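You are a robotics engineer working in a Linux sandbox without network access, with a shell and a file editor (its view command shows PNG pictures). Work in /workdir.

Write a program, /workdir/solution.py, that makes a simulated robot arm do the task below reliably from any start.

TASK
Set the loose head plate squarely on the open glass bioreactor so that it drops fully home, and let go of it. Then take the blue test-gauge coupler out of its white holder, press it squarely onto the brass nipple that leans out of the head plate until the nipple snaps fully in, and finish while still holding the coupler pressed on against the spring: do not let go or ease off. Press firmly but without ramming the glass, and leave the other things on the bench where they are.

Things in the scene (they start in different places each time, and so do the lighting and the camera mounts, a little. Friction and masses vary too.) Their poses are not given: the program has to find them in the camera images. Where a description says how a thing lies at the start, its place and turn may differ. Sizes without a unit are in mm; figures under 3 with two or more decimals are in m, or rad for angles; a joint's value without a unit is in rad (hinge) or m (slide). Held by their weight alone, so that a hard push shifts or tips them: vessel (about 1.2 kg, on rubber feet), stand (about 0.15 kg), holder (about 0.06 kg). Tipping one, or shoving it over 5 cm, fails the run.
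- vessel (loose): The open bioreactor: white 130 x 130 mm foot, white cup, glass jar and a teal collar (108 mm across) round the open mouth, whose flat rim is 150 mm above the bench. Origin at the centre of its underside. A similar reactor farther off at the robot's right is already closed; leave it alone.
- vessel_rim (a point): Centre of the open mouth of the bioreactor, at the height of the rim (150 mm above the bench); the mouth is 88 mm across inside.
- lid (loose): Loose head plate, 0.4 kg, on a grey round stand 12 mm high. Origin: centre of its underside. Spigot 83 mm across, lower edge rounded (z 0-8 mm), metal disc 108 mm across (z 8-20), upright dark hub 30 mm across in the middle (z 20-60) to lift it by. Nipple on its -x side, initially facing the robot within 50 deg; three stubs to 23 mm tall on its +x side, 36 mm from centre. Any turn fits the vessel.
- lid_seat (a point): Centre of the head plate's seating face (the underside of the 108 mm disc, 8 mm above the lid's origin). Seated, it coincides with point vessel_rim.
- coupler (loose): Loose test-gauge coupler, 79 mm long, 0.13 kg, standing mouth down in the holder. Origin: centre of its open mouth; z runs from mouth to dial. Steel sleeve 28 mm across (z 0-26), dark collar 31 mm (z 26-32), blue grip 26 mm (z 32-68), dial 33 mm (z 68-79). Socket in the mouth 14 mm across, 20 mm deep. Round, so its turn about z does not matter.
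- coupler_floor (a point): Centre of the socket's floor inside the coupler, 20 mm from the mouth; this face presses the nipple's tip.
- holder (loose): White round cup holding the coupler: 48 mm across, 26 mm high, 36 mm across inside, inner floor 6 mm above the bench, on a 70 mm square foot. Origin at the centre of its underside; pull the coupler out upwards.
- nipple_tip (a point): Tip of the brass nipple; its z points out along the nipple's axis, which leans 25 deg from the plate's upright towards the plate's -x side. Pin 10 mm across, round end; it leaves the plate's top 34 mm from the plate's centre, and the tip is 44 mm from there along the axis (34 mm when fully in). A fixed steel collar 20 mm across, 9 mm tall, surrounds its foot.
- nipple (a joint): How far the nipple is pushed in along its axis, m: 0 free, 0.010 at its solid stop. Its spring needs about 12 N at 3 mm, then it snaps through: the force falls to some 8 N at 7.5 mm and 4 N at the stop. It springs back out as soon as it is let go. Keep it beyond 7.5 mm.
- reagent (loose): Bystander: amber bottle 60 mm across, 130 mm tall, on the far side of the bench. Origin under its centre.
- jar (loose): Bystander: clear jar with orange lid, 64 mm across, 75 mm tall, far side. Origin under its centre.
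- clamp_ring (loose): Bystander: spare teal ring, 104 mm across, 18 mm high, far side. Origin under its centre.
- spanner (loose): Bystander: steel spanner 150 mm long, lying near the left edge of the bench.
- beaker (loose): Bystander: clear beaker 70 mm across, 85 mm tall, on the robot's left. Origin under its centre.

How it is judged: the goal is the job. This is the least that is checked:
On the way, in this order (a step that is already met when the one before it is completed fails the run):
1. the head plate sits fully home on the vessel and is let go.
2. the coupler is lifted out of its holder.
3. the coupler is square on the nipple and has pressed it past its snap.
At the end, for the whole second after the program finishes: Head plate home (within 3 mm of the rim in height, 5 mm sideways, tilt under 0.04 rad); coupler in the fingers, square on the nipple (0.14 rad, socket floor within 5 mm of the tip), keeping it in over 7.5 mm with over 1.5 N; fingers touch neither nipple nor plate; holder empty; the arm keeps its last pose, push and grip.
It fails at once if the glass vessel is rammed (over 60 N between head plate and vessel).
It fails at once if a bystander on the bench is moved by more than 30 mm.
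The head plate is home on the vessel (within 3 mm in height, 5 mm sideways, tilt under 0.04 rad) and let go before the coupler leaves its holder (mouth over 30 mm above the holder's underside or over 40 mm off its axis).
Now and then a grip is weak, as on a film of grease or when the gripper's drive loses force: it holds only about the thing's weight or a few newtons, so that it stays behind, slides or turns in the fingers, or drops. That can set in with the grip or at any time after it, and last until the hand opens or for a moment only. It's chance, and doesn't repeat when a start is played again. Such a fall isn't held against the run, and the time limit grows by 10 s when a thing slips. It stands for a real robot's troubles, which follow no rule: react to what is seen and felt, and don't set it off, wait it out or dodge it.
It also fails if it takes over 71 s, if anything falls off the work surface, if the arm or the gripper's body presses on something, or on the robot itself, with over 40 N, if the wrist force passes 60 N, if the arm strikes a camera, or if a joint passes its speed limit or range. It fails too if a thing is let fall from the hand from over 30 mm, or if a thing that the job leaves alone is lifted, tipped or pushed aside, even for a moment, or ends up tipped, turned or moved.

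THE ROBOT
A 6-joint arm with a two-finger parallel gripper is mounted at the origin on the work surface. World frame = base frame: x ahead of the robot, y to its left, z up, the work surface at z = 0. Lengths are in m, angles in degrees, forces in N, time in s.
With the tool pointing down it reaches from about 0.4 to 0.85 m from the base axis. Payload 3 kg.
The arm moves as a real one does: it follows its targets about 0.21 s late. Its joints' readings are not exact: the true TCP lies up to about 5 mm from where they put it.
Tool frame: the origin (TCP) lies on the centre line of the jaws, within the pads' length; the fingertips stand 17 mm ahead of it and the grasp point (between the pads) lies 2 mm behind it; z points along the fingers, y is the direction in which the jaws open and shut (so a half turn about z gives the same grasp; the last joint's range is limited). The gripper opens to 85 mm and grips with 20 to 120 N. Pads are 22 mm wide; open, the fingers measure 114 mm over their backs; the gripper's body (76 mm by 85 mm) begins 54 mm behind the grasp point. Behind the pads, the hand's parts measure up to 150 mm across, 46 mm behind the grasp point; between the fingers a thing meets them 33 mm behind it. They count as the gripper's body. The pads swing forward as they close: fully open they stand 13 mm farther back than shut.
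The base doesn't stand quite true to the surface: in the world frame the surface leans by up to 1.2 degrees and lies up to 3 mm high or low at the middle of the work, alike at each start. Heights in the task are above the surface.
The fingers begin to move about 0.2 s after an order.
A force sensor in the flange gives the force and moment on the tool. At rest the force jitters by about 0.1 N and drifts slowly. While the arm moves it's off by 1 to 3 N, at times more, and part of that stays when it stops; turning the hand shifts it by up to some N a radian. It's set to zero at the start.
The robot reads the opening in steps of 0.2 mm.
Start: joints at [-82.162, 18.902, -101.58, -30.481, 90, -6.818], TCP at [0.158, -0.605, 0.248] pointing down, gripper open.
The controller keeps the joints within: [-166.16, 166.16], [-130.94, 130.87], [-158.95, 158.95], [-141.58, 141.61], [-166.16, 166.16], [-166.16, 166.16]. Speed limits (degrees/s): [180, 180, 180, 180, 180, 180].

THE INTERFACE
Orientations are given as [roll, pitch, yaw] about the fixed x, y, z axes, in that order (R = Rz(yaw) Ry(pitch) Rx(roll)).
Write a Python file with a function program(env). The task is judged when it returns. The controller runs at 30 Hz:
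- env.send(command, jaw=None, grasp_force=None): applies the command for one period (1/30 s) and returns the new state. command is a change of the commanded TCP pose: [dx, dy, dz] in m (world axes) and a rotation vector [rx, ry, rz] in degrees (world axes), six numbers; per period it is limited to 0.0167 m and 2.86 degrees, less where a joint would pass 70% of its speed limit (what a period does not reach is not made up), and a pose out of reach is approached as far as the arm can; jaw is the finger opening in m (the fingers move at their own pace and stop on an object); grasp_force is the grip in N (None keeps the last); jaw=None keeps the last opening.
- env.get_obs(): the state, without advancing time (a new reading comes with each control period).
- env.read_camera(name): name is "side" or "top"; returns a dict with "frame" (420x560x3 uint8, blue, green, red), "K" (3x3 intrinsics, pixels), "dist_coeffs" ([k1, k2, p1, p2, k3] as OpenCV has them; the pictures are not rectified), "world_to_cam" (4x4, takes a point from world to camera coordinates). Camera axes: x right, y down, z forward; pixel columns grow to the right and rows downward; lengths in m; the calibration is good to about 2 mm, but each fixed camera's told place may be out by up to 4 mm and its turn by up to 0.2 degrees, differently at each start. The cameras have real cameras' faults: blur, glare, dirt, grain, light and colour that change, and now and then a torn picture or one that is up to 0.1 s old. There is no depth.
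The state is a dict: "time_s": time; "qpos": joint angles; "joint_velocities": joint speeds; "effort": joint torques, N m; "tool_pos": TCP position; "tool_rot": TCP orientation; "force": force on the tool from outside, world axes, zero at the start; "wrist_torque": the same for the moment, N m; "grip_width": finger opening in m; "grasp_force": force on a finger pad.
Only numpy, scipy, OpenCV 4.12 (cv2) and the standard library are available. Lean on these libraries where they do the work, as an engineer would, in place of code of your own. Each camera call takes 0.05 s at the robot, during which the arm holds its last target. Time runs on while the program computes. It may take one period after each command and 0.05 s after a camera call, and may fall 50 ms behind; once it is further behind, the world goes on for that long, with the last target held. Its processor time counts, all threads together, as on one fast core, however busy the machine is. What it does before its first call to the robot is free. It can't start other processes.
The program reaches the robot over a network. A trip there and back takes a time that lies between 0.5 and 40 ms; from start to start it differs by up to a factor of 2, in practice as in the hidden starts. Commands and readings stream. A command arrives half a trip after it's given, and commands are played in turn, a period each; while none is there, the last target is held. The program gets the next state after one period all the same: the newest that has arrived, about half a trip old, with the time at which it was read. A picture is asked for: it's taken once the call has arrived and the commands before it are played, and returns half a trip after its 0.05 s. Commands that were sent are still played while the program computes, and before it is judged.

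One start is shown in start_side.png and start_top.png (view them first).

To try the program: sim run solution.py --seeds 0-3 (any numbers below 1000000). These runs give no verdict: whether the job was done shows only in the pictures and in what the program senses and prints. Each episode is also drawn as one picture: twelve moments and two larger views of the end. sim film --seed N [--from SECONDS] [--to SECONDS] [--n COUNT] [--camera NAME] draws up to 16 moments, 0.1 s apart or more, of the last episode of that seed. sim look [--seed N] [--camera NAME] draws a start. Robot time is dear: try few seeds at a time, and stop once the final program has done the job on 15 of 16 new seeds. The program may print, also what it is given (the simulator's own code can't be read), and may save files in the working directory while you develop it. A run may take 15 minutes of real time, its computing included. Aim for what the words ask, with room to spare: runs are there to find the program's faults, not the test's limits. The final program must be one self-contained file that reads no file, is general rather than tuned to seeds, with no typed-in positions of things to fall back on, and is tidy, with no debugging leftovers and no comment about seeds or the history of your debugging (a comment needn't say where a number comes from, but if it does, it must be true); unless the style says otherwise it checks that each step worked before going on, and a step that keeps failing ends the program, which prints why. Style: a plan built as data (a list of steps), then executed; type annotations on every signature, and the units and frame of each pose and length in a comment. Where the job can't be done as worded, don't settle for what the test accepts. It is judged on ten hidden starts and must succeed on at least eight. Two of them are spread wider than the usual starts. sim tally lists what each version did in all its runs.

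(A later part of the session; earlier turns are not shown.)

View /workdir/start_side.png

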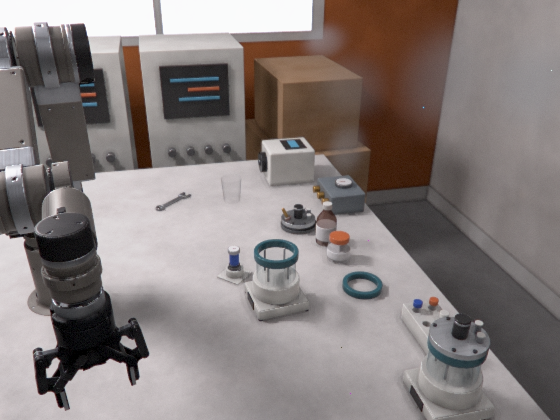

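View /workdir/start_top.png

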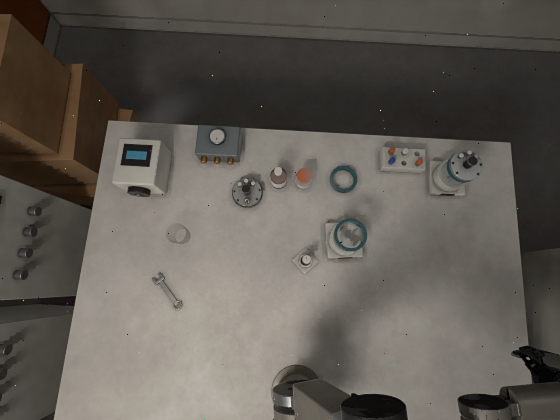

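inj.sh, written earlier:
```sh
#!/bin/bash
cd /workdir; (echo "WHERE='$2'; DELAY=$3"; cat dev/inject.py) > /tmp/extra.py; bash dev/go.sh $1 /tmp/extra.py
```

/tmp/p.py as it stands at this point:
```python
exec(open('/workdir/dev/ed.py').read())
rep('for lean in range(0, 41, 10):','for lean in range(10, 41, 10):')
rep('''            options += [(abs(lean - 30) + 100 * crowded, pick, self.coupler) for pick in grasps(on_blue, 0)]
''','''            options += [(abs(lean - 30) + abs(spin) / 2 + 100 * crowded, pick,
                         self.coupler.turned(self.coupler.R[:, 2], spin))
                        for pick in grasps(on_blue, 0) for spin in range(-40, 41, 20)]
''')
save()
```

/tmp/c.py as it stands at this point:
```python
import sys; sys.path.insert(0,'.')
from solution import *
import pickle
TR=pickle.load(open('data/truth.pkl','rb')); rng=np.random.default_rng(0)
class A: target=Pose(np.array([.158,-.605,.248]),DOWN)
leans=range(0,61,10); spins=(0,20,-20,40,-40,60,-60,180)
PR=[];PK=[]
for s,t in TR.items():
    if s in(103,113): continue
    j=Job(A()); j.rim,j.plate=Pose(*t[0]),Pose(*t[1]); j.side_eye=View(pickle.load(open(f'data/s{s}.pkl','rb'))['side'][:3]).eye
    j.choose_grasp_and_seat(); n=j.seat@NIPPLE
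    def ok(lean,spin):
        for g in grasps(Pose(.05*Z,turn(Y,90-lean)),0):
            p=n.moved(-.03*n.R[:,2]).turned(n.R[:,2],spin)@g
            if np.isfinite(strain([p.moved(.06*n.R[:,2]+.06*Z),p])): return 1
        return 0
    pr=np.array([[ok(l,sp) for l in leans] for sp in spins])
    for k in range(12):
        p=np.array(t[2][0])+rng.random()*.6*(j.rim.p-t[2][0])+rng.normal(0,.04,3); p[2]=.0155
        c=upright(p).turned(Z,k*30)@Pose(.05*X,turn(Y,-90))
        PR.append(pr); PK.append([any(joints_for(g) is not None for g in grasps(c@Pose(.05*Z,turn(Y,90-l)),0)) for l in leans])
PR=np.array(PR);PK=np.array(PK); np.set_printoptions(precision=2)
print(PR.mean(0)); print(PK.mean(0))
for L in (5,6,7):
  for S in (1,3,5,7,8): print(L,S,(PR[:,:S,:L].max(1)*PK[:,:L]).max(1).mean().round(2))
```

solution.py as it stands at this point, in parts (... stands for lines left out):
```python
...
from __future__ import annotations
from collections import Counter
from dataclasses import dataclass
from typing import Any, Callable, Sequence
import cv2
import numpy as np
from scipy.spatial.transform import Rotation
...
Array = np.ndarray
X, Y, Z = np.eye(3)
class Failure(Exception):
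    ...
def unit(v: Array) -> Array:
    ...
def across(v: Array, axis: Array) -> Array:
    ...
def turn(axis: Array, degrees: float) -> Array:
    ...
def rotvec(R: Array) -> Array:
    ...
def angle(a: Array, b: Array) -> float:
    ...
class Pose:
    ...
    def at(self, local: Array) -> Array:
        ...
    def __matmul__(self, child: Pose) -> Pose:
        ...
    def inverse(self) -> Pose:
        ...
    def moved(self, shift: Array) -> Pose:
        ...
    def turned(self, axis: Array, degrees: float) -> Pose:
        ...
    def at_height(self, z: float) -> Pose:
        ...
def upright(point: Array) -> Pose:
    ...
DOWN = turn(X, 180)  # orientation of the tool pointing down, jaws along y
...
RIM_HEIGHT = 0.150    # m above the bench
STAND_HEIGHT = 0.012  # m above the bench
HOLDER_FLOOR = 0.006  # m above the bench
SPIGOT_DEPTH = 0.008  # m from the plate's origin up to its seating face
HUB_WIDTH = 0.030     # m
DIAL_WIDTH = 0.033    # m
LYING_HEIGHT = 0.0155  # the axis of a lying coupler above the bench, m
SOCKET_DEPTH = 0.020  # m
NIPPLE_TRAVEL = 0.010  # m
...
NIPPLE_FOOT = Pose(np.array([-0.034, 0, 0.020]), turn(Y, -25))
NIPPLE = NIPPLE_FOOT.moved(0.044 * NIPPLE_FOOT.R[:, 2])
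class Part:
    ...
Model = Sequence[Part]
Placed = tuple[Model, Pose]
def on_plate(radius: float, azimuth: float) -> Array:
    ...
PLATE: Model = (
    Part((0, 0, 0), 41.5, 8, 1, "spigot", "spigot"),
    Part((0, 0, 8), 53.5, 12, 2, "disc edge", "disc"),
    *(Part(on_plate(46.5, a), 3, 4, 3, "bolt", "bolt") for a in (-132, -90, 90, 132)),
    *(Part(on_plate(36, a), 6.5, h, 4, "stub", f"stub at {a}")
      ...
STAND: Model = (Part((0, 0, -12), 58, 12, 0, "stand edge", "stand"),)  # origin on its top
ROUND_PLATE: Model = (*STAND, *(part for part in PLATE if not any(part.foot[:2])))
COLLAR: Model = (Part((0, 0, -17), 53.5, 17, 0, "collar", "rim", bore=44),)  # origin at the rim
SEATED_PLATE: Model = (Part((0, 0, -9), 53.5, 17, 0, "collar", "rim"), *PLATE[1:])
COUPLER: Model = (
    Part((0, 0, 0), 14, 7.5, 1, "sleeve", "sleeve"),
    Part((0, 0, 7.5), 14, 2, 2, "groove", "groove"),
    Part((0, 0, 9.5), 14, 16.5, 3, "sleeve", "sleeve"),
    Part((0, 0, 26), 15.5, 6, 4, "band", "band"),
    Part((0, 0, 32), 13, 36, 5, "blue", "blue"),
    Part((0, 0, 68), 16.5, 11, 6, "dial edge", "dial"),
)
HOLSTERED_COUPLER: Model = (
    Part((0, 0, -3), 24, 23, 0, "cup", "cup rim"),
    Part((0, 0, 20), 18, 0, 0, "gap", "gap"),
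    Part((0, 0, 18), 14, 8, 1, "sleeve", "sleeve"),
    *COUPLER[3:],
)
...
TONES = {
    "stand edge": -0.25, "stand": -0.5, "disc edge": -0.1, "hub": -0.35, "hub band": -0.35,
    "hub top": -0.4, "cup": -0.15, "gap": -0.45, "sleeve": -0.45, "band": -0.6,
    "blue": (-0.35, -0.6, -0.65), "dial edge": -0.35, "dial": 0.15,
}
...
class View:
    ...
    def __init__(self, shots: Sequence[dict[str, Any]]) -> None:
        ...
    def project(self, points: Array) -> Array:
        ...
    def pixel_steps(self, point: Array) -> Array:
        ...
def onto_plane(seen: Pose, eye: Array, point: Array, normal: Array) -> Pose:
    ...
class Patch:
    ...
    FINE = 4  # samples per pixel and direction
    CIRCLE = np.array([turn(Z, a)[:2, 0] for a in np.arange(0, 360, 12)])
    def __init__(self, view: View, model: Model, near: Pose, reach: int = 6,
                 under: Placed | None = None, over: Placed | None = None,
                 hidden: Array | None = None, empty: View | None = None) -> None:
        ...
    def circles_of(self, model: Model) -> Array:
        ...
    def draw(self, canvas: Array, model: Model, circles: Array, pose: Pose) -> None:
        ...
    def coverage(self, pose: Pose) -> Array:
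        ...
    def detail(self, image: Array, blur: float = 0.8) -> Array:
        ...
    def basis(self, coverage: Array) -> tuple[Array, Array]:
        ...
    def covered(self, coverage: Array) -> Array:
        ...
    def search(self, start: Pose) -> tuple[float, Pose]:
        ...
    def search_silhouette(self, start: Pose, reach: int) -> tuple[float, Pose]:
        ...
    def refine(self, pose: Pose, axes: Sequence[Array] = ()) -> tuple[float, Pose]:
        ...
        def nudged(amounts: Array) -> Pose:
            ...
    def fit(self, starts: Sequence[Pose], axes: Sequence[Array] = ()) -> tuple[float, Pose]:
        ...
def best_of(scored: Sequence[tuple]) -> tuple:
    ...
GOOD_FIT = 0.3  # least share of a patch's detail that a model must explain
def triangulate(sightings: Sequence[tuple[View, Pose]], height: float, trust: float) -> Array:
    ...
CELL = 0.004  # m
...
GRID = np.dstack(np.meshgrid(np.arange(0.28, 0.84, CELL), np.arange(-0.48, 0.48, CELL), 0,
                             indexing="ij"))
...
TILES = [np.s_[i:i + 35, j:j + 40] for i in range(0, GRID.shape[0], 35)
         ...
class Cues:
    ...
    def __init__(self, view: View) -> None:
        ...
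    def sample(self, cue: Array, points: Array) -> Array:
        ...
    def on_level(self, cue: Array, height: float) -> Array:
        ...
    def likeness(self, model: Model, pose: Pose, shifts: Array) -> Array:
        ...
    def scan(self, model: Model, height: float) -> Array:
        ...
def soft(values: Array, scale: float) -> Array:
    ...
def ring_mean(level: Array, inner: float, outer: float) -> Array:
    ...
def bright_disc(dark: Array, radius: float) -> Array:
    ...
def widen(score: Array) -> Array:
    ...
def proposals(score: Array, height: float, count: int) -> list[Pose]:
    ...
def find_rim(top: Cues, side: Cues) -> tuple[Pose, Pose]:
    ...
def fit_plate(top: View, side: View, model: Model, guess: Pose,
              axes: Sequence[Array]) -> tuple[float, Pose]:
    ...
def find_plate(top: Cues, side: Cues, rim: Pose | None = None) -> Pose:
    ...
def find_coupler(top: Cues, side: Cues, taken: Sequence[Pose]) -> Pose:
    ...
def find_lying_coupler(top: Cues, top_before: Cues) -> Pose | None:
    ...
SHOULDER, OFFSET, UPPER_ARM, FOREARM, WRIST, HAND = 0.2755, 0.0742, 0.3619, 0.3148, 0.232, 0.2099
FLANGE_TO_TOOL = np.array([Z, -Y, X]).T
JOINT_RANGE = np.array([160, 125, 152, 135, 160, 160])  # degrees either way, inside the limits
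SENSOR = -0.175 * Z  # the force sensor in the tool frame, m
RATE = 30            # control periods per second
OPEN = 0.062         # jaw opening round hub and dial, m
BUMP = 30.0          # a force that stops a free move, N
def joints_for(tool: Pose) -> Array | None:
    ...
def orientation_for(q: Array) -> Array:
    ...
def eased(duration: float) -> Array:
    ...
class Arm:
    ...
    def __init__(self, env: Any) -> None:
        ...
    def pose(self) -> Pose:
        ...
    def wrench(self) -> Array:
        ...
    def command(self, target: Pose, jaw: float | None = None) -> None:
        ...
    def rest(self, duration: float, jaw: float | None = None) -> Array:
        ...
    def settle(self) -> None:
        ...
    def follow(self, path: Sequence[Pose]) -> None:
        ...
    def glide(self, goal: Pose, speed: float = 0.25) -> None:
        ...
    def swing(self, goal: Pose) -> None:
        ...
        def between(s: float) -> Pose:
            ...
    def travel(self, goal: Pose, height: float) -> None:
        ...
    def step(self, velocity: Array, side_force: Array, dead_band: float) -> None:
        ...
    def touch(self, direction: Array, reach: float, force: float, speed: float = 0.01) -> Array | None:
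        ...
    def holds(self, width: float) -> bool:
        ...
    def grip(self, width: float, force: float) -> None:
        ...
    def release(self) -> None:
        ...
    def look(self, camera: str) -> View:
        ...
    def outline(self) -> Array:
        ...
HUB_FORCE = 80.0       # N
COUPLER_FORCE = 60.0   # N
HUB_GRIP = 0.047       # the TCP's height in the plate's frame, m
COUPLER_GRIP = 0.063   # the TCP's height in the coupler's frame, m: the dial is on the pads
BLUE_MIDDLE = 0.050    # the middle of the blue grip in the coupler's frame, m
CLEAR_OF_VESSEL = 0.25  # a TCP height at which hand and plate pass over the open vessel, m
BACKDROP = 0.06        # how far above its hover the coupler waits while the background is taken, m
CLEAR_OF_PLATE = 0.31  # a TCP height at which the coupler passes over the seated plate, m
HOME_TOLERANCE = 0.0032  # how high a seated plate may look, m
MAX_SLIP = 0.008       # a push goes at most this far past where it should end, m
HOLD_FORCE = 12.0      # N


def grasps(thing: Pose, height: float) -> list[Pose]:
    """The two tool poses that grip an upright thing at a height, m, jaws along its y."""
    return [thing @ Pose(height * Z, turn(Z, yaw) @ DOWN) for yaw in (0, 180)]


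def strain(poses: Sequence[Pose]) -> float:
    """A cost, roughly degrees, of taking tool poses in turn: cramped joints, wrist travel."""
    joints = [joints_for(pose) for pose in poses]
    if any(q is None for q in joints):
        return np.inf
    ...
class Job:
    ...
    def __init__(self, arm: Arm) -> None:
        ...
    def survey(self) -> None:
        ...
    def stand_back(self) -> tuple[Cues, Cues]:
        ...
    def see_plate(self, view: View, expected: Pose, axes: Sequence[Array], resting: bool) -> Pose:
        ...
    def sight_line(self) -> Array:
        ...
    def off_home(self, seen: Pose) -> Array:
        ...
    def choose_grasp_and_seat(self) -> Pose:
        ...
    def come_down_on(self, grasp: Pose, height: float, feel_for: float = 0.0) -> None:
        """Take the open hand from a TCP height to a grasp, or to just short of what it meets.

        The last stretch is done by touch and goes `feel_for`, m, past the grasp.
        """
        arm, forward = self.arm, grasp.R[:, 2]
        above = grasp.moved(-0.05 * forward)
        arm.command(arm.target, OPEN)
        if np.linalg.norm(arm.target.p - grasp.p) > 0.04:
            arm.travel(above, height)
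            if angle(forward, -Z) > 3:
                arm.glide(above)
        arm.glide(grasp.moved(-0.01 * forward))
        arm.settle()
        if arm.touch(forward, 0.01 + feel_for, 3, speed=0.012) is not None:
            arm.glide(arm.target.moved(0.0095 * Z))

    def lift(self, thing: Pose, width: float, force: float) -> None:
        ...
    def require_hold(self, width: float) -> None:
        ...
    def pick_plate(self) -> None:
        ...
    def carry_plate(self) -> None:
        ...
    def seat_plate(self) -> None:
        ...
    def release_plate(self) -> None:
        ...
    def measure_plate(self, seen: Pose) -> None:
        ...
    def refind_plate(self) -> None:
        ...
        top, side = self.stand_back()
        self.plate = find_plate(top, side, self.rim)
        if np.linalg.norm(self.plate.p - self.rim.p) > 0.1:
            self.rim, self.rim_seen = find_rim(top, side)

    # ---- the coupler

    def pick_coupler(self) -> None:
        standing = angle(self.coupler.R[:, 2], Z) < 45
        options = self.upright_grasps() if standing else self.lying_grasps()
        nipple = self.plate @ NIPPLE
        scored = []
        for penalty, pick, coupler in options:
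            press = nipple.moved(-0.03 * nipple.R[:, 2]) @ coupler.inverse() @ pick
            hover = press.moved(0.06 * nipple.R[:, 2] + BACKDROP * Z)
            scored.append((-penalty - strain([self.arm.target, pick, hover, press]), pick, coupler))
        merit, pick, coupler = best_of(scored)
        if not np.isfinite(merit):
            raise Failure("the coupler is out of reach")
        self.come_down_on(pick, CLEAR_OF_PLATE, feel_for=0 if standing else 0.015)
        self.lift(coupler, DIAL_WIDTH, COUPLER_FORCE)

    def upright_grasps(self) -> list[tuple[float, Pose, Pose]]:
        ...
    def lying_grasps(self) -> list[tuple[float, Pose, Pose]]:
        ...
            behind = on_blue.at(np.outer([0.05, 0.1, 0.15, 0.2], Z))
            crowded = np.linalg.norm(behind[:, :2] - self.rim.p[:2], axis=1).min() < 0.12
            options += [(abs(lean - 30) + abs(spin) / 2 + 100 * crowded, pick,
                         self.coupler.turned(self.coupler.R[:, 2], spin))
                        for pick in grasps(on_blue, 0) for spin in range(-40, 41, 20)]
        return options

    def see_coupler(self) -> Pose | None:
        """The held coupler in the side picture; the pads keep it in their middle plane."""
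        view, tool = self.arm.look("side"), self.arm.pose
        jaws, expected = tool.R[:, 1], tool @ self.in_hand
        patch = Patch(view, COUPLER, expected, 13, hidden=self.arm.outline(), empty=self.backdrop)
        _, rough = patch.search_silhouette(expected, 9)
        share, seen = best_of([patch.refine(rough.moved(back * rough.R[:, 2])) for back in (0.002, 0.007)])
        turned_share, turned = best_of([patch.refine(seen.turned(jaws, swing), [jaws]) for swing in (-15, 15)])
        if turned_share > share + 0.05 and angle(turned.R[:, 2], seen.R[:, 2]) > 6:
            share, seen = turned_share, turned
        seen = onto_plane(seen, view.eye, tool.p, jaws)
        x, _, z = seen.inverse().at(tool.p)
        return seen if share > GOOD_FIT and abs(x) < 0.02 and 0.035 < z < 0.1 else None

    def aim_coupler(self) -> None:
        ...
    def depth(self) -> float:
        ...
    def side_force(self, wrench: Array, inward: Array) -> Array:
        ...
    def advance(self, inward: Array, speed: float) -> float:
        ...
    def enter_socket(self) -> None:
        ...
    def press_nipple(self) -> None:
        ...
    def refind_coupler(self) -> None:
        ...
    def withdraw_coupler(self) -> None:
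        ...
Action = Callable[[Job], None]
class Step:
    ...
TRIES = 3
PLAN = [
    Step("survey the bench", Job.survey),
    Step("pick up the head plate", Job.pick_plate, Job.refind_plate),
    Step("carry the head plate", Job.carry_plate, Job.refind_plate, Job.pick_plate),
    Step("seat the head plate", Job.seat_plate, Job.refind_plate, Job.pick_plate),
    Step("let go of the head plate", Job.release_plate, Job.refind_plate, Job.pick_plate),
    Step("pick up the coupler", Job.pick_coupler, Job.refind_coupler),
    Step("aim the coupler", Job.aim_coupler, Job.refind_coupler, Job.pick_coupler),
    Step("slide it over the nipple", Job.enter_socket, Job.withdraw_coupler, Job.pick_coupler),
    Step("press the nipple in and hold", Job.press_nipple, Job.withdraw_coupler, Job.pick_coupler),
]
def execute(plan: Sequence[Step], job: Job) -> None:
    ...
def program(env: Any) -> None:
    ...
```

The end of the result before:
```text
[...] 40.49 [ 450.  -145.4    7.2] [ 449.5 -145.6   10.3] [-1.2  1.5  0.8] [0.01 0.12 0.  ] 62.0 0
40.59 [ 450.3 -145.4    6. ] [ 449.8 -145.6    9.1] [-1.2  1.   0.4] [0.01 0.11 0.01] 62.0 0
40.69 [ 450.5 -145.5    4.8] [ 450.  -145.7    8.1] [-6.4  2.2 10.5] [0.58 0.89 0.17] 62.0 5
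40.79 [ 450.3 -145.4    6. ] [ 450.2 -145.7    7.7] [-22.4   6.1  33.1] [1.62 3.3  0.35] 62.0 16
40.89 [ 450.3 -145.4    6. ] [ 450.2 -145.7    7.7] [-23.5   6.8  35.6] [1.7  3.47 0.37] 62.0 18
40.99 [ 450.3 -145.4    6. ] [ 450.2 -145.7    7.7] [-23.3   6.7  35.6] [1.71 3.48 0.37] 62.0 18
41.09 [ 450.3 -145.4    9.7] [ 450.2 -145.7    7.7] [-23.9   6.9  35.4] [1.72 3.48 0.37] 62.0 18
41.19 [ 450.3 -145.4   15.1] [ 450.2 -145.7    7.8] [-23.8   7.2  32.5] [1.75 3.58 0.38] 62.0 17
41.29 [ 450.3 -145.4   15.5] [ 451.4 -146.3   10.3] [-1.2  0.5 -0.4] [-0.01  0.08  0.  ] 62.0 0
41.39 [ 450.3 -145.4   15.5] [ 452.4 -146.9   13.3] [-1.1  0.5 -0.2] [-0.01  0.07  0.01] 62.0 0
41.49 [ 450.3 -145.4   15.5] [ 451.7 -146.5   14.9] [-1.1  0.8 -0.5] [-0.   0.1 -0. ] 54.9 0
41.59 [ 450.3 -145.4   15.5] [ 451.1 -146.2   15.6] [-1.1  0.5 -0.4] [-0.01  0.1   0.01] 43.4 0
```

```bash
cd /workdir && cat > /tmp/p.py <<'E'
exec(open('/workdir/dev/ed.py').read())
between('''    def pick_coupler(self)''','''    def see_coupler''','''    def clearance(self, tool: Pose) -> float:
        """How far, m, the open hand stays from the closed vessel when it comes down to a pose."""
        hand = tool.at(HAND_SHAPE)
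        low = hand[hand[:, 2] < self.rim.p[2] + 0.07]
        return float(np.linalg.norm(low[:, :2] - self.rim.p[:2], axis=1).min()) - VESSEL_RADIUS

    def pick_coupler(self) -> None:
        """Take the grip that is clear of the vessel and easiest both to reach and to press with."""
        standing = angle(self.coupler.R[:, 2], Z) < 45
        nipple, scored = self.plate @ NIPPLE, []
        for pick, coupler in self.upright_grasps() if standing else self.lying_grasps():
            press = nipple.moved(-0.03 * nipple.R[:, 2]) @ coupler.inverse() @ pick
            hover = press.moved(0.06 * nipple.R[:, 2] + BACKDROP * Z)
            clearance = self.clearance(pick)
            crowding = 1500 * max(0.04 - clearance, 0) if clearance > 0.003 else np.inf
            cost = crowding + angle(press.R[:, 2], -Z) + strain([self.arm.target, pick, hover, press])
            scored.append((-cost, pick, coupler))
        merit, pick, coupler = best_of(scored)
        if not np.isfinite(merit):
            raise Failure("the coupler is out of reach or too close to the vessel")
        self.come_down_on(pick, CLEAR_OF_PLATE, feel_for=0 if standing else 0.015)
        self.lift(coupler, DIAL_WIDTH, COUPLER_FORCE)

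    def upright_grasps(self) -> list[tuple[Pose, Pose]]:
        """Tool poses for grips from above, each with the coupler's frame turned to suit."""
        turns = [self.coupler.turned(self.coupler.R[:, 2], yaw) for yaw in range(0, 360, 15)]
        return [(pick, coupler) for coupler in turns for pick in grasps(coupler, COUPLER_GRIP)]

    def lying_grasps(self) -> list[tuple[Pose, Pose]]:
        """The same for grips across the blue, with the hand leaning towards the dial."""
        turns = [self.coupler.turned(self.coupler.R[:, 2], spin) for spin in (0, -20, 20, -40, 40)]
        leaning = [self.coupler @ Pose(BLUE_MIDDLE * Z, turn(Y, 90 - lean)) for lean in (10, 20, 30)]
        return [(pick, coupler) for frame in leaning for pick in grasps(frame, 0) for coupler in turns]

''')
rep('''HOLD_FORCE = 12.0      # N
''','''HOLD_FORCE = 12.0      # N
VESSEL_RADIUS = 0.057  # with the plate on it, m
# Points on the outside of the open hand, tool frame, m.
HAND_SHAPE = np.array([(x * np.cos(a), y * np.sin(a), z) for a in np.radians(range(0, 360, 15))
                       for x, y, z in ((0.015, 0.05, 0.01), (0.03, 0.075, -0.045), (0.045, 0.06, -0.08),
                                       (0.045, 0.05, -0.12), (0.045, 0.045, -0.16), (0.045, 0.045, -0.2))])
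''')
rep('''        if arm.touch(forward, 0.01 + feel_for, 3, speed=0.012) is not None:''','''        if arm.touch(forward, 0.01 + feel_for, 3, speed=0.006 if feel_for else 0.012) is not None:''')
save()
E
python3 /tmp/p.py; cat > /tmp/c.py <<'E'
import sys; sys.path.insert(0,'.')
from solution import *
import pickle
TR=pickle.load(open('data/truth.pkl','rb'))
class A: target=Pose(np.array([.158,-.605,.248]),DOWN)
class J(Job):
    def come_down_on(s,p,*a,**k): s.pk=p
    def lift(s,*a): pass
o=[]
for s,t in TR.items():
    if s in(103,113): continue
    j=J(A()); j.rim,j.plate,j.coupler=(Pose(*x) for x in t); j.side_eye=View(pickle.load(open(f'data/s{s}.pkl','rb'))['side'][:3]).eye
    j.choose_grasp_and_seat(); j.plate=j.seat; j.pick_coupler(); o.append((s,int(1e3*np.linalg.norm((j.rim.p-j.coupler.p)[:2])),int(1e3*j.clearance(j.pk))))
print(sorted(o,key=lambda e:e[1])[:8])
E
python3 /tmp/c.py; bash dev/inj.sh 24 press_nipple None;  bash dev/inj.sh 25 aim_coupler 50
```

```text
[(13, 177, 45), (14, 177, 74), (114, 180, 64), (17, 186, 78), (118, 189, 60), (123, 197, 83), (121, 198, 87), (5, 203, 93)]
seed 24: ran (61.41 s, 1.38 s of it while the program computed)
  peaks (forces smoothed over 0.04 s; joint_speed as a share of its limit): {'wrist_N': 19.93, 'joint_speed': 0.3}
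      0.0 > survey the bench
      1.0 > pick up the head plate
      1.0 choose_grasp_and_seat rim [ 532.9 -326.6  140.2] plate [625.  237.3   5.3] [  0.   0. -24.] seat -20
      9.8 > carry the head plate
     13.9 see_plate fit 0.66 off [ 2.6 -0.7 56.9] rot [-0.3 -1.  -0.1]
     14.7 > seat the head plate
     16.1 touch [-0.9 -1.8  8.5] [ 1.1 -7.2  0.2] at [ 530.6 -326.3  185.2]
     16.3 see_plate fit 0.68 off [ 0.3 -0.1 11.9] rot [-0.3 -1.  -0.1]
     20.0 touch [-1.6  1.1 14.4] [74.7 13.9  4.2] at [ 529.5 -331.4  176.2]
     20.3 see_plate fit 0.67 off [ 0.9 -0.2  0.6] rot [-0.4 -1.1 -0.1]
     20.3 > let go of the head plate
     22.3 see_plate fit 0.76 off [ 0.5 -0.4  1.8] rot [ 1.2 -1.2  0.3]
     22.3 > pick up the coupler
     28.8 > aim the coupler
     31.8 see_plate fit 0.74 off [ 0.4 -0.1  0.8] rot [0.  0.  0.7]
     32.9 see_coupler w 30.9 fit 0.84 innip [-0.7  0.2 37.2] ang 0.4 hand [-3.2  0.  61.4]
     33.9 see_coupler w 30.9 fit 0.90 innip [-0.1 -2.1 17.8] ang 0.1 hand [-1.7  0.  60.3]
     33.9 > slide it over the nipple
     36.9 > press the nipple in and hold
    Could not press the nipple in and hold: injected.
     44.2 touch [-2.7  0.6 20.6] [27.3 35.9 -0.2] at [582.4  32.1  60.6]
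     44.7 refind_coupler [581.6  32.2  -2.4] axis [ 0.  0. 10.]
     44.7 > pick up the coupler
     48.5 > aim the coupler
     51.5 see_plate fit 0.72 off [ 1.1 -0.3  0.4] rot [0.  0.  1.7]
     52.6 see_coupler w 30.9 fit 0.83 innip [-1.8  0.9 37.3] ang 0.6 hand [-3.   0.  61.1]
     53.6 see_coupler w 30.9 fit 0.85 innip [-0.3 -2.5 17.6] ang 0.1 hand [-1.7 -0.  60.4]
     54.4 see_coupler w 30.9 fit 0.84 innip [ 2.5  0.1 22.4] ang 0.3 hand [-2.2  0.  59.6]
     54.4 > slide it over the nipple
     57.4 > press the nipple in and hold
    Done: the nipple snapped at 12 N and is held at its stop with 14 N.
    first 2N at depth 20.1, end depth 30.2, max side 1.8, end side [-0.1  1.7] drift [ 1.  -0.4] end t 59.7
seed 24 drawn, picture: /workdir/pics/film_79_24.png
1 run

seed 25: ran (30.52 s, 1.52 s of it while the program computed)
  peaks (forces smoothed over 0.04 s; joint_speed as a share of its limit): {'wrist_N': 11.05, 'joint_speed': 0.49}
      0.0 > survey the bench
      1.4 > pick up the head plate
      1.4 choose_grasp_and_seat rim [627.1  89.7 150.2] plate [ 535.5 -298.2    9.9] [ 0.   0.  53.5] seat -10
      8.7 > carry the head plate
     12.3 see_plate fit 0.67 off [-5.5  1.4 40.4] rot [ 0.1 -0.3  0.2]
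     12.8 > seat the head plate
     15.2 touch [-2.  -0.  12.5] [46.6 29.4  8.9] at [633.5  87.9 192.4]
     15.4 see_plate fit 0.65 off [ 0.5 -0.1  1.2] rot [-0.  -0.5  0.2]
     15.4 > let go of the head plate
     17.3 see_plate fit 0.66 off [-0.   0.1  0.5] rot [-0.7 -0.4 -0.2]
     17.3 > pick up the coupler
     23.1 > aim the coupler
    24.8 DROP at [486.5   6.3 331.6]
    Could not aim the coupler: it slipped from the fingers.
    Giving up: the coupler is not to be seen in its holder.
seed 25 drawn, picture: /workdir/pics/film_80_25.png
1 run
```

View /workdir/pics/film_80_25.png

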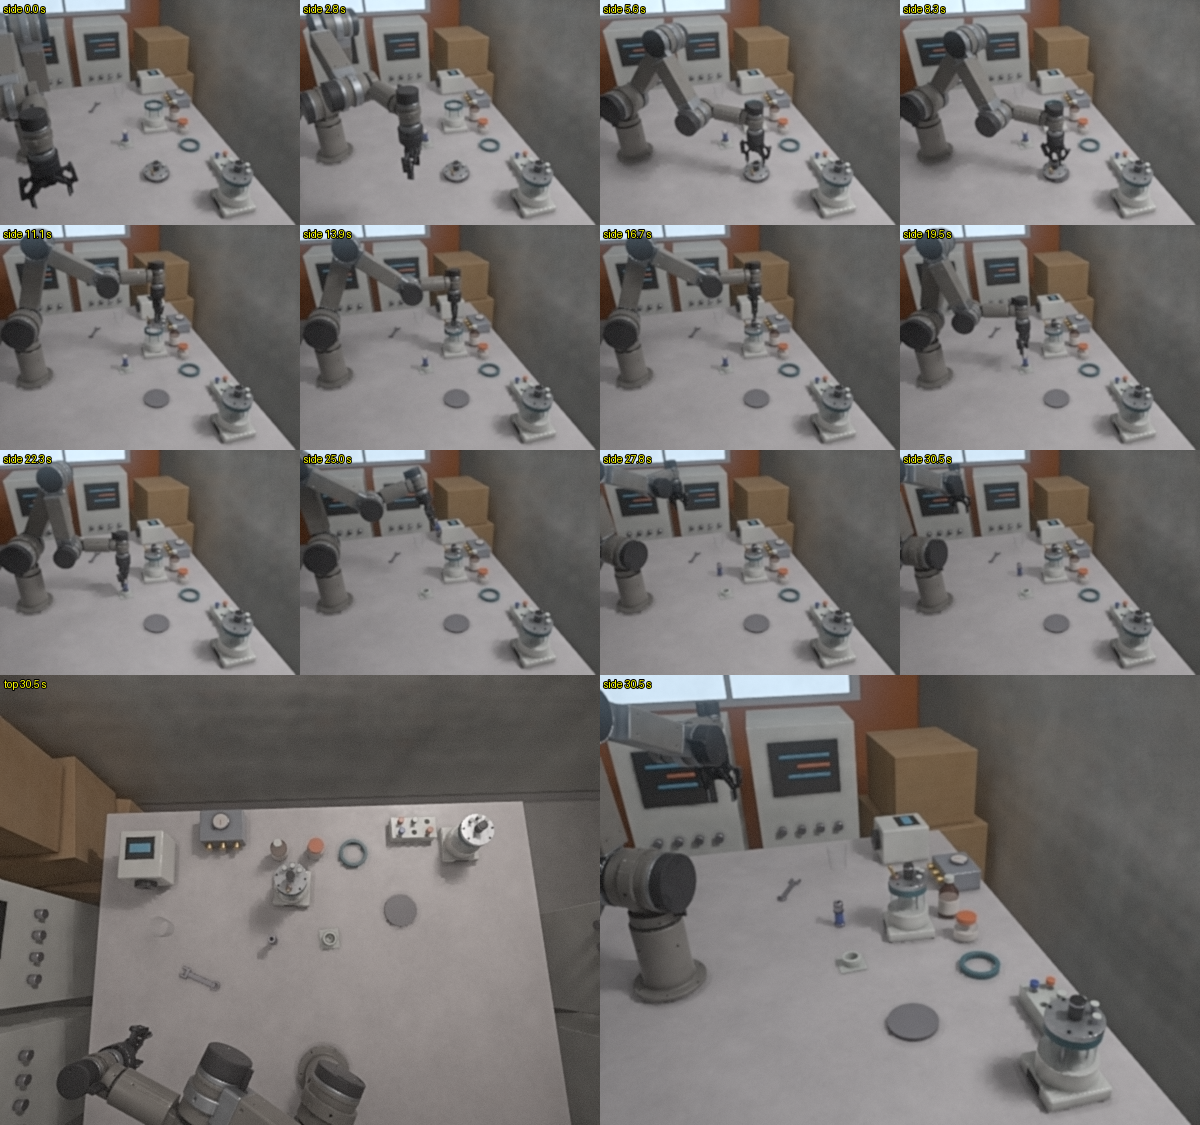

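```bash
cd /workdir && awk 'length>100{print FILENAME":"NR": "length}' solution.py | wc -l; awk 'length>100{print NR": "$0}' solution.py; python3 - <<'E'
import ast,re
s=open('solution.py').read(); t=ast.parse(s)
names=set()
for n in ast.walk(t):
    if isinstance(n,(ast.FunctionDef,ast.ClassDef)): names.add(n.name)
    if isinstance(n,ast.Name) and isinstance(n.ctx,ast.Store): names.add(n.id)
    if isinstance(n,ast.Attribute) and isinstance(n.ctx,ast.Store): names.add(n.attr)
    if isinstance(n,ast.FunctionDef):
        if n.returns is None or any(a.annotation is None and a.arg!='self' for a in n.args.args): print('unannotated',n.name)
print([n for n in names if len(re.findall(r'\b'+n+r'\b',s))<2])
E
sed -n '/^# -* finding things/,/^# -* the arm/p' solution.py
```

```text
23
398:         self.detail = detail / (np.sqrt(cv2.GaussianBlur((detail ** 2).mean(2), (0, 0), 6)) + 2)[..., None]
556:     grip, band = (np.linspace(start, end, 12)[:, None, None] * Z + np.outer(np.arange(-4, 5), 0.003 * Y)
560:     return max(poses, key=lambda pose: top.sample(blue, pose.at(grip)).mean() + 0.2 * top.sample(top.dark, pose.at(band)).mean())
581:     pitch, q5, q6 = Rotation.from_matrix(to_plane @ tool.R @ FLANGE_TO_TOOL.T).as_euler("YZX", degrees=True)
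658:         duration = max(np.pi / 2 * distance / speed, np.sqrt(5 * distance), np.linalg.norm(spin) / 40)
668:         a, b = (np.array([np.hypot(*e.p[:2]), np.arctan2(e.p[1], e.p[0]), e.p[2]]) for e in (start, goal))
679:         duration = np.pi / 2 * max(distance / 0.42, spin / 78, np.abs(q_goal - q_start).max() / 90, 0.4)
694:     def touch(self, direction: Array, reach: float, force: float, speed: float = 0.01) -> Array | None:
757:                        for x, y, z in ((0.015, 0.05, 0.01), (0.03, 0.075, -0.045), (0.045, 0.06, -0.08),
758:                                        (0.045, 0.05, -0.12), (0.045, 0.045, -0.16), (0.045, 0.045, -0.2))])
819:             Patch(view, PLATE, start, 2, under=(COLLAR, self.rim_seen), hidden=hand).refine(start, axes)
844:                         for near in grasps(seat @ NIPPLE, COUPLER_GRIP - SOCKET_DEPTH - NIPPLE_TRAVEL))
897:         seen = self.see_plate(arm.look("side"), arm.pose @ self.in_hand, [Z, self.sight_line()], resting=False)
978:             cost = crowding + angle(press.R[:, 2], -Z) + strain([self.arm.target, pick, hover, press])
994:         leaning = [self.coupler @ Pose(BLUE_MIDDLE * Z, turn(Y, 90 - lean)) for lean in (10, 20, 30)]
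995:         return [(pick, coupler) for frame in leaning for pick in grasps(frame, 0) for coupler in turns]
1003:         share, seen = best_of([patch.refine(rough.moved(back * rough.R[:, 2])) for back in (0.002, 0.007)])
1004:         turned_share, turned = best_of([patch.refine(seen.turned(jaws, swing), [jaws]) for swing in (-15, 15)])
1044:         return np.cross(wrench[3:] - np.cross(across(lever, inward), wrench[:3]), inward) / (lever @ inward)
1081:             elif depth < SOCKET_DEPTH and np.linalg.norm(side) > 1.2:  # the round tip is in the edge
1104:             if pushed > (NIPPLE_TRAVEL + 0.004 if snapped else NIPPLE_TRAVEL if peak > 8 else MAX_SLIP):
1112:         print(f"Done: the nipple snapped at {peak:.0f} N and is held at its stop with {force:.0f} N.")
1127:         self.coupler = find_lying_coupler(top, self.first_top) or find_coupler(top, side, [self.rim])
['__matmul__', 'program']
# ---------------------------------------------------------------- finding things on the bench

CELL = 0.004  # m
# The part of the bench that is searched: the point of each cell, m.
GRID = np.dstack(np.meshgrid(np.arange(0.28, 0.84, CELL), np.arange(-0.48, 0.48, CELL), 0,
                             indexing="ij"))
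# Parts of the grid within which a thing looks about the same.
TILES = [np.s_[i:i + 35, j:j + 40] for i in range(0, GRID.shape[0], 35)
         for j in range(0, GRID.shape[1], 40)]


class Cues:
    """Teal, blue and dark against the surroundings in one view, for proposing places."""

    def __init__(self, view: View) -> None:
        self.view = view
        small = cv2.resize(view.image, None, fx=0.25, fy=0.25, interpolation=cv2.INTER_AREA)
        around = cv2.resize(cv2.medianBlur(cv2.convertScaleAbs(small), 21), view.image.shape[1::-1])
        b, g, r = cv2.split(np.log((view.image + 8) / (around + np.float32(8))))
        self.teal = soft(np.minimum(g, b) - r, 0.15)
        self.blue = b - np.maximum(g, r)
        self.dark = -(b + g + r) / 3
        # Detail in units of the local contrast, which glare and dirt on the lens leave alone.
        detail = view.image - cv2.GaussianBlur(view.image, (0, 0), 4)
        self.detail = detail / (np.sqrt(cv2.GaussianBlur((detail ** 2).mean(2), (0, 0), 6)) + 2)[..., None]

    def sample(self, cue: Array, points: Array) -> Array:
        """A cue at a grid of points, m."""
        return cv2.remap(cue, np.float32(self.view.project(points)), None, cv2.INTER_LINEAR,
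                         borderMode=cv2.BORDER_REPLICATE)

    def on_level(self, cue: Array, height: float) -> Array:
        """A cue as it lies over the bench at a height, m."""
        return self.sample(cue, GRID + height * Z)

    def likeness(self, model: Model, pose: Pose, shifts: Array) -> Array:
        """How like a model the picture is, -1 to 1, for a grid of small shifts, m, of a pose."""
        patch = Patch(self.view, model, pose, 0)
        tones = np.float32([np.broadcast_to(TONES.get(name, 0), 3) for name in patch.tints][1:])
        drawn = cv2.GaussianBlur(patch.coverage(pose) @ tones, (0, 0), 0.8)
        template = drawn - cv2.GaussianBlur(drawn, (0, 0), 4)
        corners = patch.corner + self.view.project(pose.p + shifts) - self.view.project(pose.p)
        low, high = np.floor(corners.min((0, 1))), np.ceil(corners.max((0, 1)))
        size = (high - low).astype(int) + template.shape[1::-1]
        picture = cv2.getRectSubPix(self.detail, size.tolist(), (low + (size - 1) / 2).tolist())
        match = cv2.matchTemplate(picture, template, cv2.TM_CCORR_NORMED)
        return cv2.remap(match, np.float32(corners - low), None, cv2.INTER_LINEAR)

    def scan(self, model: Model, height: float) -> Array:
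        """The likeness of a round model at a height, m, on each cell of the grid."""
        score = np.zeros(GRID.shape[:2])
        for tile in TILES:
            middle = GRID[tile].mean((0, 1))
            score[tile] = self.likeness(model, upright(middle + height * Z), GRID[tile] - middle)
        return score


def soft(values: Array, scale: float) -> Array:
    return np.tanh(np.maximum(values, 0) / scale)


def ring_mean(level: Array, inner: float, outer: float) -> Array:
    """Mean over a ring round each cell; radii in m."""
    n = int(outer / CELL) + 1
    radius = np.hypot(*np.mgrid[-n:n + 1, -n:n + 1]) * CELL
    kernel = (radius >= inner) & (radius <= outer)
    return cv2.filter2D(level, -1, kernel / kernel.sum())


def bright_disc(dark: Array, radius: float) -> Array:
    """How evenly it gets darker outwards at a radius, m, round each cell: -1 to 1."""
    slopes = [cv2.Sobel(dark, -1, 0, 1), cv2.Sobel(dark, -1, 1, 0)]
    strength = np.hypot(*slopes) + 0.05
    n = int(radius / CELL) + 2
    offsets = np.mgrid[-n:n + 1, -n:n + 1] * CELL
    distance = np.hypot(*offsets) + 1e-9
    ring = np.maximum(1 - np.abs(distance - radius) / CELL, 0)
    return sum(cv2.filter2D(slope / strength, -1, ring * offset / distance / ring.sum())
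               for slope, offset in zip(slopes, offsets))


def widen(score: Array) -> Array:
    """Spread a score by as much as the two cameras may disagree."""
    return cv2.GaussianBlur(cv2.dilate(score, np.ones((5, 5))), (0, 0), 1)


def proposals(score: Array, height: float, count: int) -> list[Pose]:
    """Upright poses at a height, m, on the highest peaks of a score over the grid."""
    peaks = score == cv2.dilate(score, np.ones((7, 7)))
    places = GRID[peaks][np.argsort(-score[peaks])[:count]]
    return [upright(place + height * Z) for place in places]


def find_rim(top: Cues, side: Cues) -> tuple[Pose, Pose]:
    """The vessel's rim from both cameras, and as the side camera alone sees it."""
    teal = top.on_level(top.teal, RIM_HEIGHT)
    dark = top.on_level(top.dark, RIM_HEIGHT)
    score = (ring_mean(teal, 0.045, 0.053) - ring_mean(teal, 0, 0.034)
             + (bright_disc(dark, 0.044) - bright_disc(dark, 0.054)) / 2)
    score *= 0.3 + widen(ring_mean(side.on_level(side.teal, RIM_HEIGHT - 0.005), 0.045, 0.053))
    found = []
    for guess in proposals(score, RIM_HEIGHT, 5):
        top_fit, above = Patch(top.view, COLLAR, guess, 3).fit([guess])
        side_fit, aside = Patch(side.view, COLLAR, above, 8).fit([above])
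        found.append((min(top_fit, side_fit), above, aside))
        if min(top_fit, side_fit) > 0.5:
            break
    worse_fit, above, aside = best_of(found)
    if worse_fit > GOOD_FIT:
        return upright(triangulate([(top.view, above), (side.view, aside)], RIM_HEIGHT, 0.4)), aside
    raise Failure("the open vessel is not to be seen")


def fit_plate(top: View, side: View, model: Model, guess: Pose,
              axes: Sequence[Array]) -> tuple[float, Pose]:
    """A merit and the pose of the plate near a guess, at any yaw, turning it about `axes`."""
    guess = Patch(top, model, guess, 3).search(guess)[1]
    patch = Patch(top, model, guess, 1)
    turns = sorted((patch.search(guess.turned(Z, yaw)) for yaw in range(-180, 180, 10)),
                   key=lambda entry: -entry[0])
    top_fit, above = best_of([patch.refine(pose, [Z]) for _, pose in turns[:3]])
    side_fit, aside = Patch(side, model, above, 8).fit([above], axes)
    # Unlike rings and lids, the plate fits far better at one turn than at most others.
    merit = side_fit + 3 * top_fit * (top_fit - turns[len(turns) // 2][0])
    if side_fit < GOOD_FIT:
        return merit, above
    if angle(aside.R[:, 2], Z) > 3:
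        above = patch.refine(Pose(above.p, aside.R), [Z])[1]
    return merit, Pose(triangulate([(top, above), (side, aside)], guess.p[2], 0.4), above.R)


def find_plate(top: Cues, side: Cues, rim: Pose | None = None) -> Pose:
    """The plate on its stand or, given the rim, also lying anyhow on the vessel or the bench."""
    score = top.scan(ROUND_PLATE, STAND_HEIGHT) + widen(side.scan(ROUND_PLATE, STAND_HEIGHT))
    places = proposals(score, STAND_HEIGHT, 4)
    guesses = [((*STAND, *PLATE), place, [Z]) for place in places]
    if rim:
        loose = [(PLATE, place, [Z, X, Y]) for place in (rim, *(p.at_height(0) for p in places))]
        guesses = loose[:2] + guesses + loose[2:]
    found = []
    for model, guess, axes in guesses:
        found.append(fit_plate(top.view, side.view, model, guess, axes))
        if found[-1][0] > 1.1:
            break
    merit, plate = best_of(found)
    if merit < 0.75:
        raise Failure("the head plate is not to be seen right side up")
    return plate


def find_coupler(top: Cues, side: Cues, taken: Sequence[Pose]) -> Pose:
    """The coupler in its holder, away from the places taken. The side view may be blocked."""
    score = top.scan(HOLSTERED_COUPLER, HOLDER_FLOOR)
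    score += widen(side.scan(HOLSTERED_COUPLER, HOLDER_FLOOR))
    score[np.linalg.norm(GRID, axis=2) > 0.84] = 0
    for thing in taken:
        score[np.linalg.norm(GRID - across(thing.p, Z), axis=2) < 0.09] = 0
    found = []
    for guess in proposals(score, HOLDER_FLOOR, 10):
        top_fit, above = Patch(top.view, HOLSTERED_COUPLER, guess, 3).fit([guess])
        side_fit, aside = Patch(side.view, HOLSTERED_COUPLER, above, 5).fit([above])
        cue = score[tuple(np.rint((guess.p - GRID[0, 0])[:2] / CELL).astype(int))]
        found.append((1.5 * top_fit + side_fit + cue, top_fit, side_fit, above, aside))
        if top_fit > 0.45 and side_fit > 0.6:
            break
    _, top_fit, side_fit, above, aside = best_of(found)
    if top_fit < 0.55 and side_fit < 0.55:
        raise Failure("the coupler is not to be seen in its holder")
    sightings = [(top.view, above)] + [(side.view, aside)] * (side_fit > 0.5)
    return upright(triangulate(sightings, HOLDER_FLOOR, 0.4))


def find_lying_coupler(top: Cues, top_before: Cues) -> Pose | None:
    """A coupler that lies where nothing blue lay before, its x pointing up, or None."""
    blue = top.blue - np.maximum(top_before.blue, 0)
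    level = top.on_level(blue, LYING_HEIGHT)
    score = ring_mean(level, 0, 0.014)
    if score.max() < 0.16:
        return None
    near = np.linalg.norm(GRID - proposals(score, 0, 1)[0].p, axis=2) < 0.03
    middle = np.average(GRID[near], axis=0, weights=np.maximum(level[near] - score.max() / 3, 0))
    # Points on the blue grip and on the dark band at its mouth end; coupler frame, m.
    grip, band = (np.linspace(start, end, 12)[:, None, None] * Z + np.outer(np.arange(-4, 5), 0.003 * Y)
                  for start, end in ((0.033, 0.067), (0.026, 0.032)))
    poses = [upright(middle + LYING_HEIGHT * Z).turned(Z, yaw) @ Pose(BLUE_MIDDLE * X, turn(Y, -90))
             for yaw in range(0, 360, 5)]
    return max(poses, key=lambda pose: top.sample(blue, pose.at(grip)).mean() + 0.2 * top.sample(top.dark, pose.at(band)).mean())


# ---------------------------------------------------------------- the arm
```

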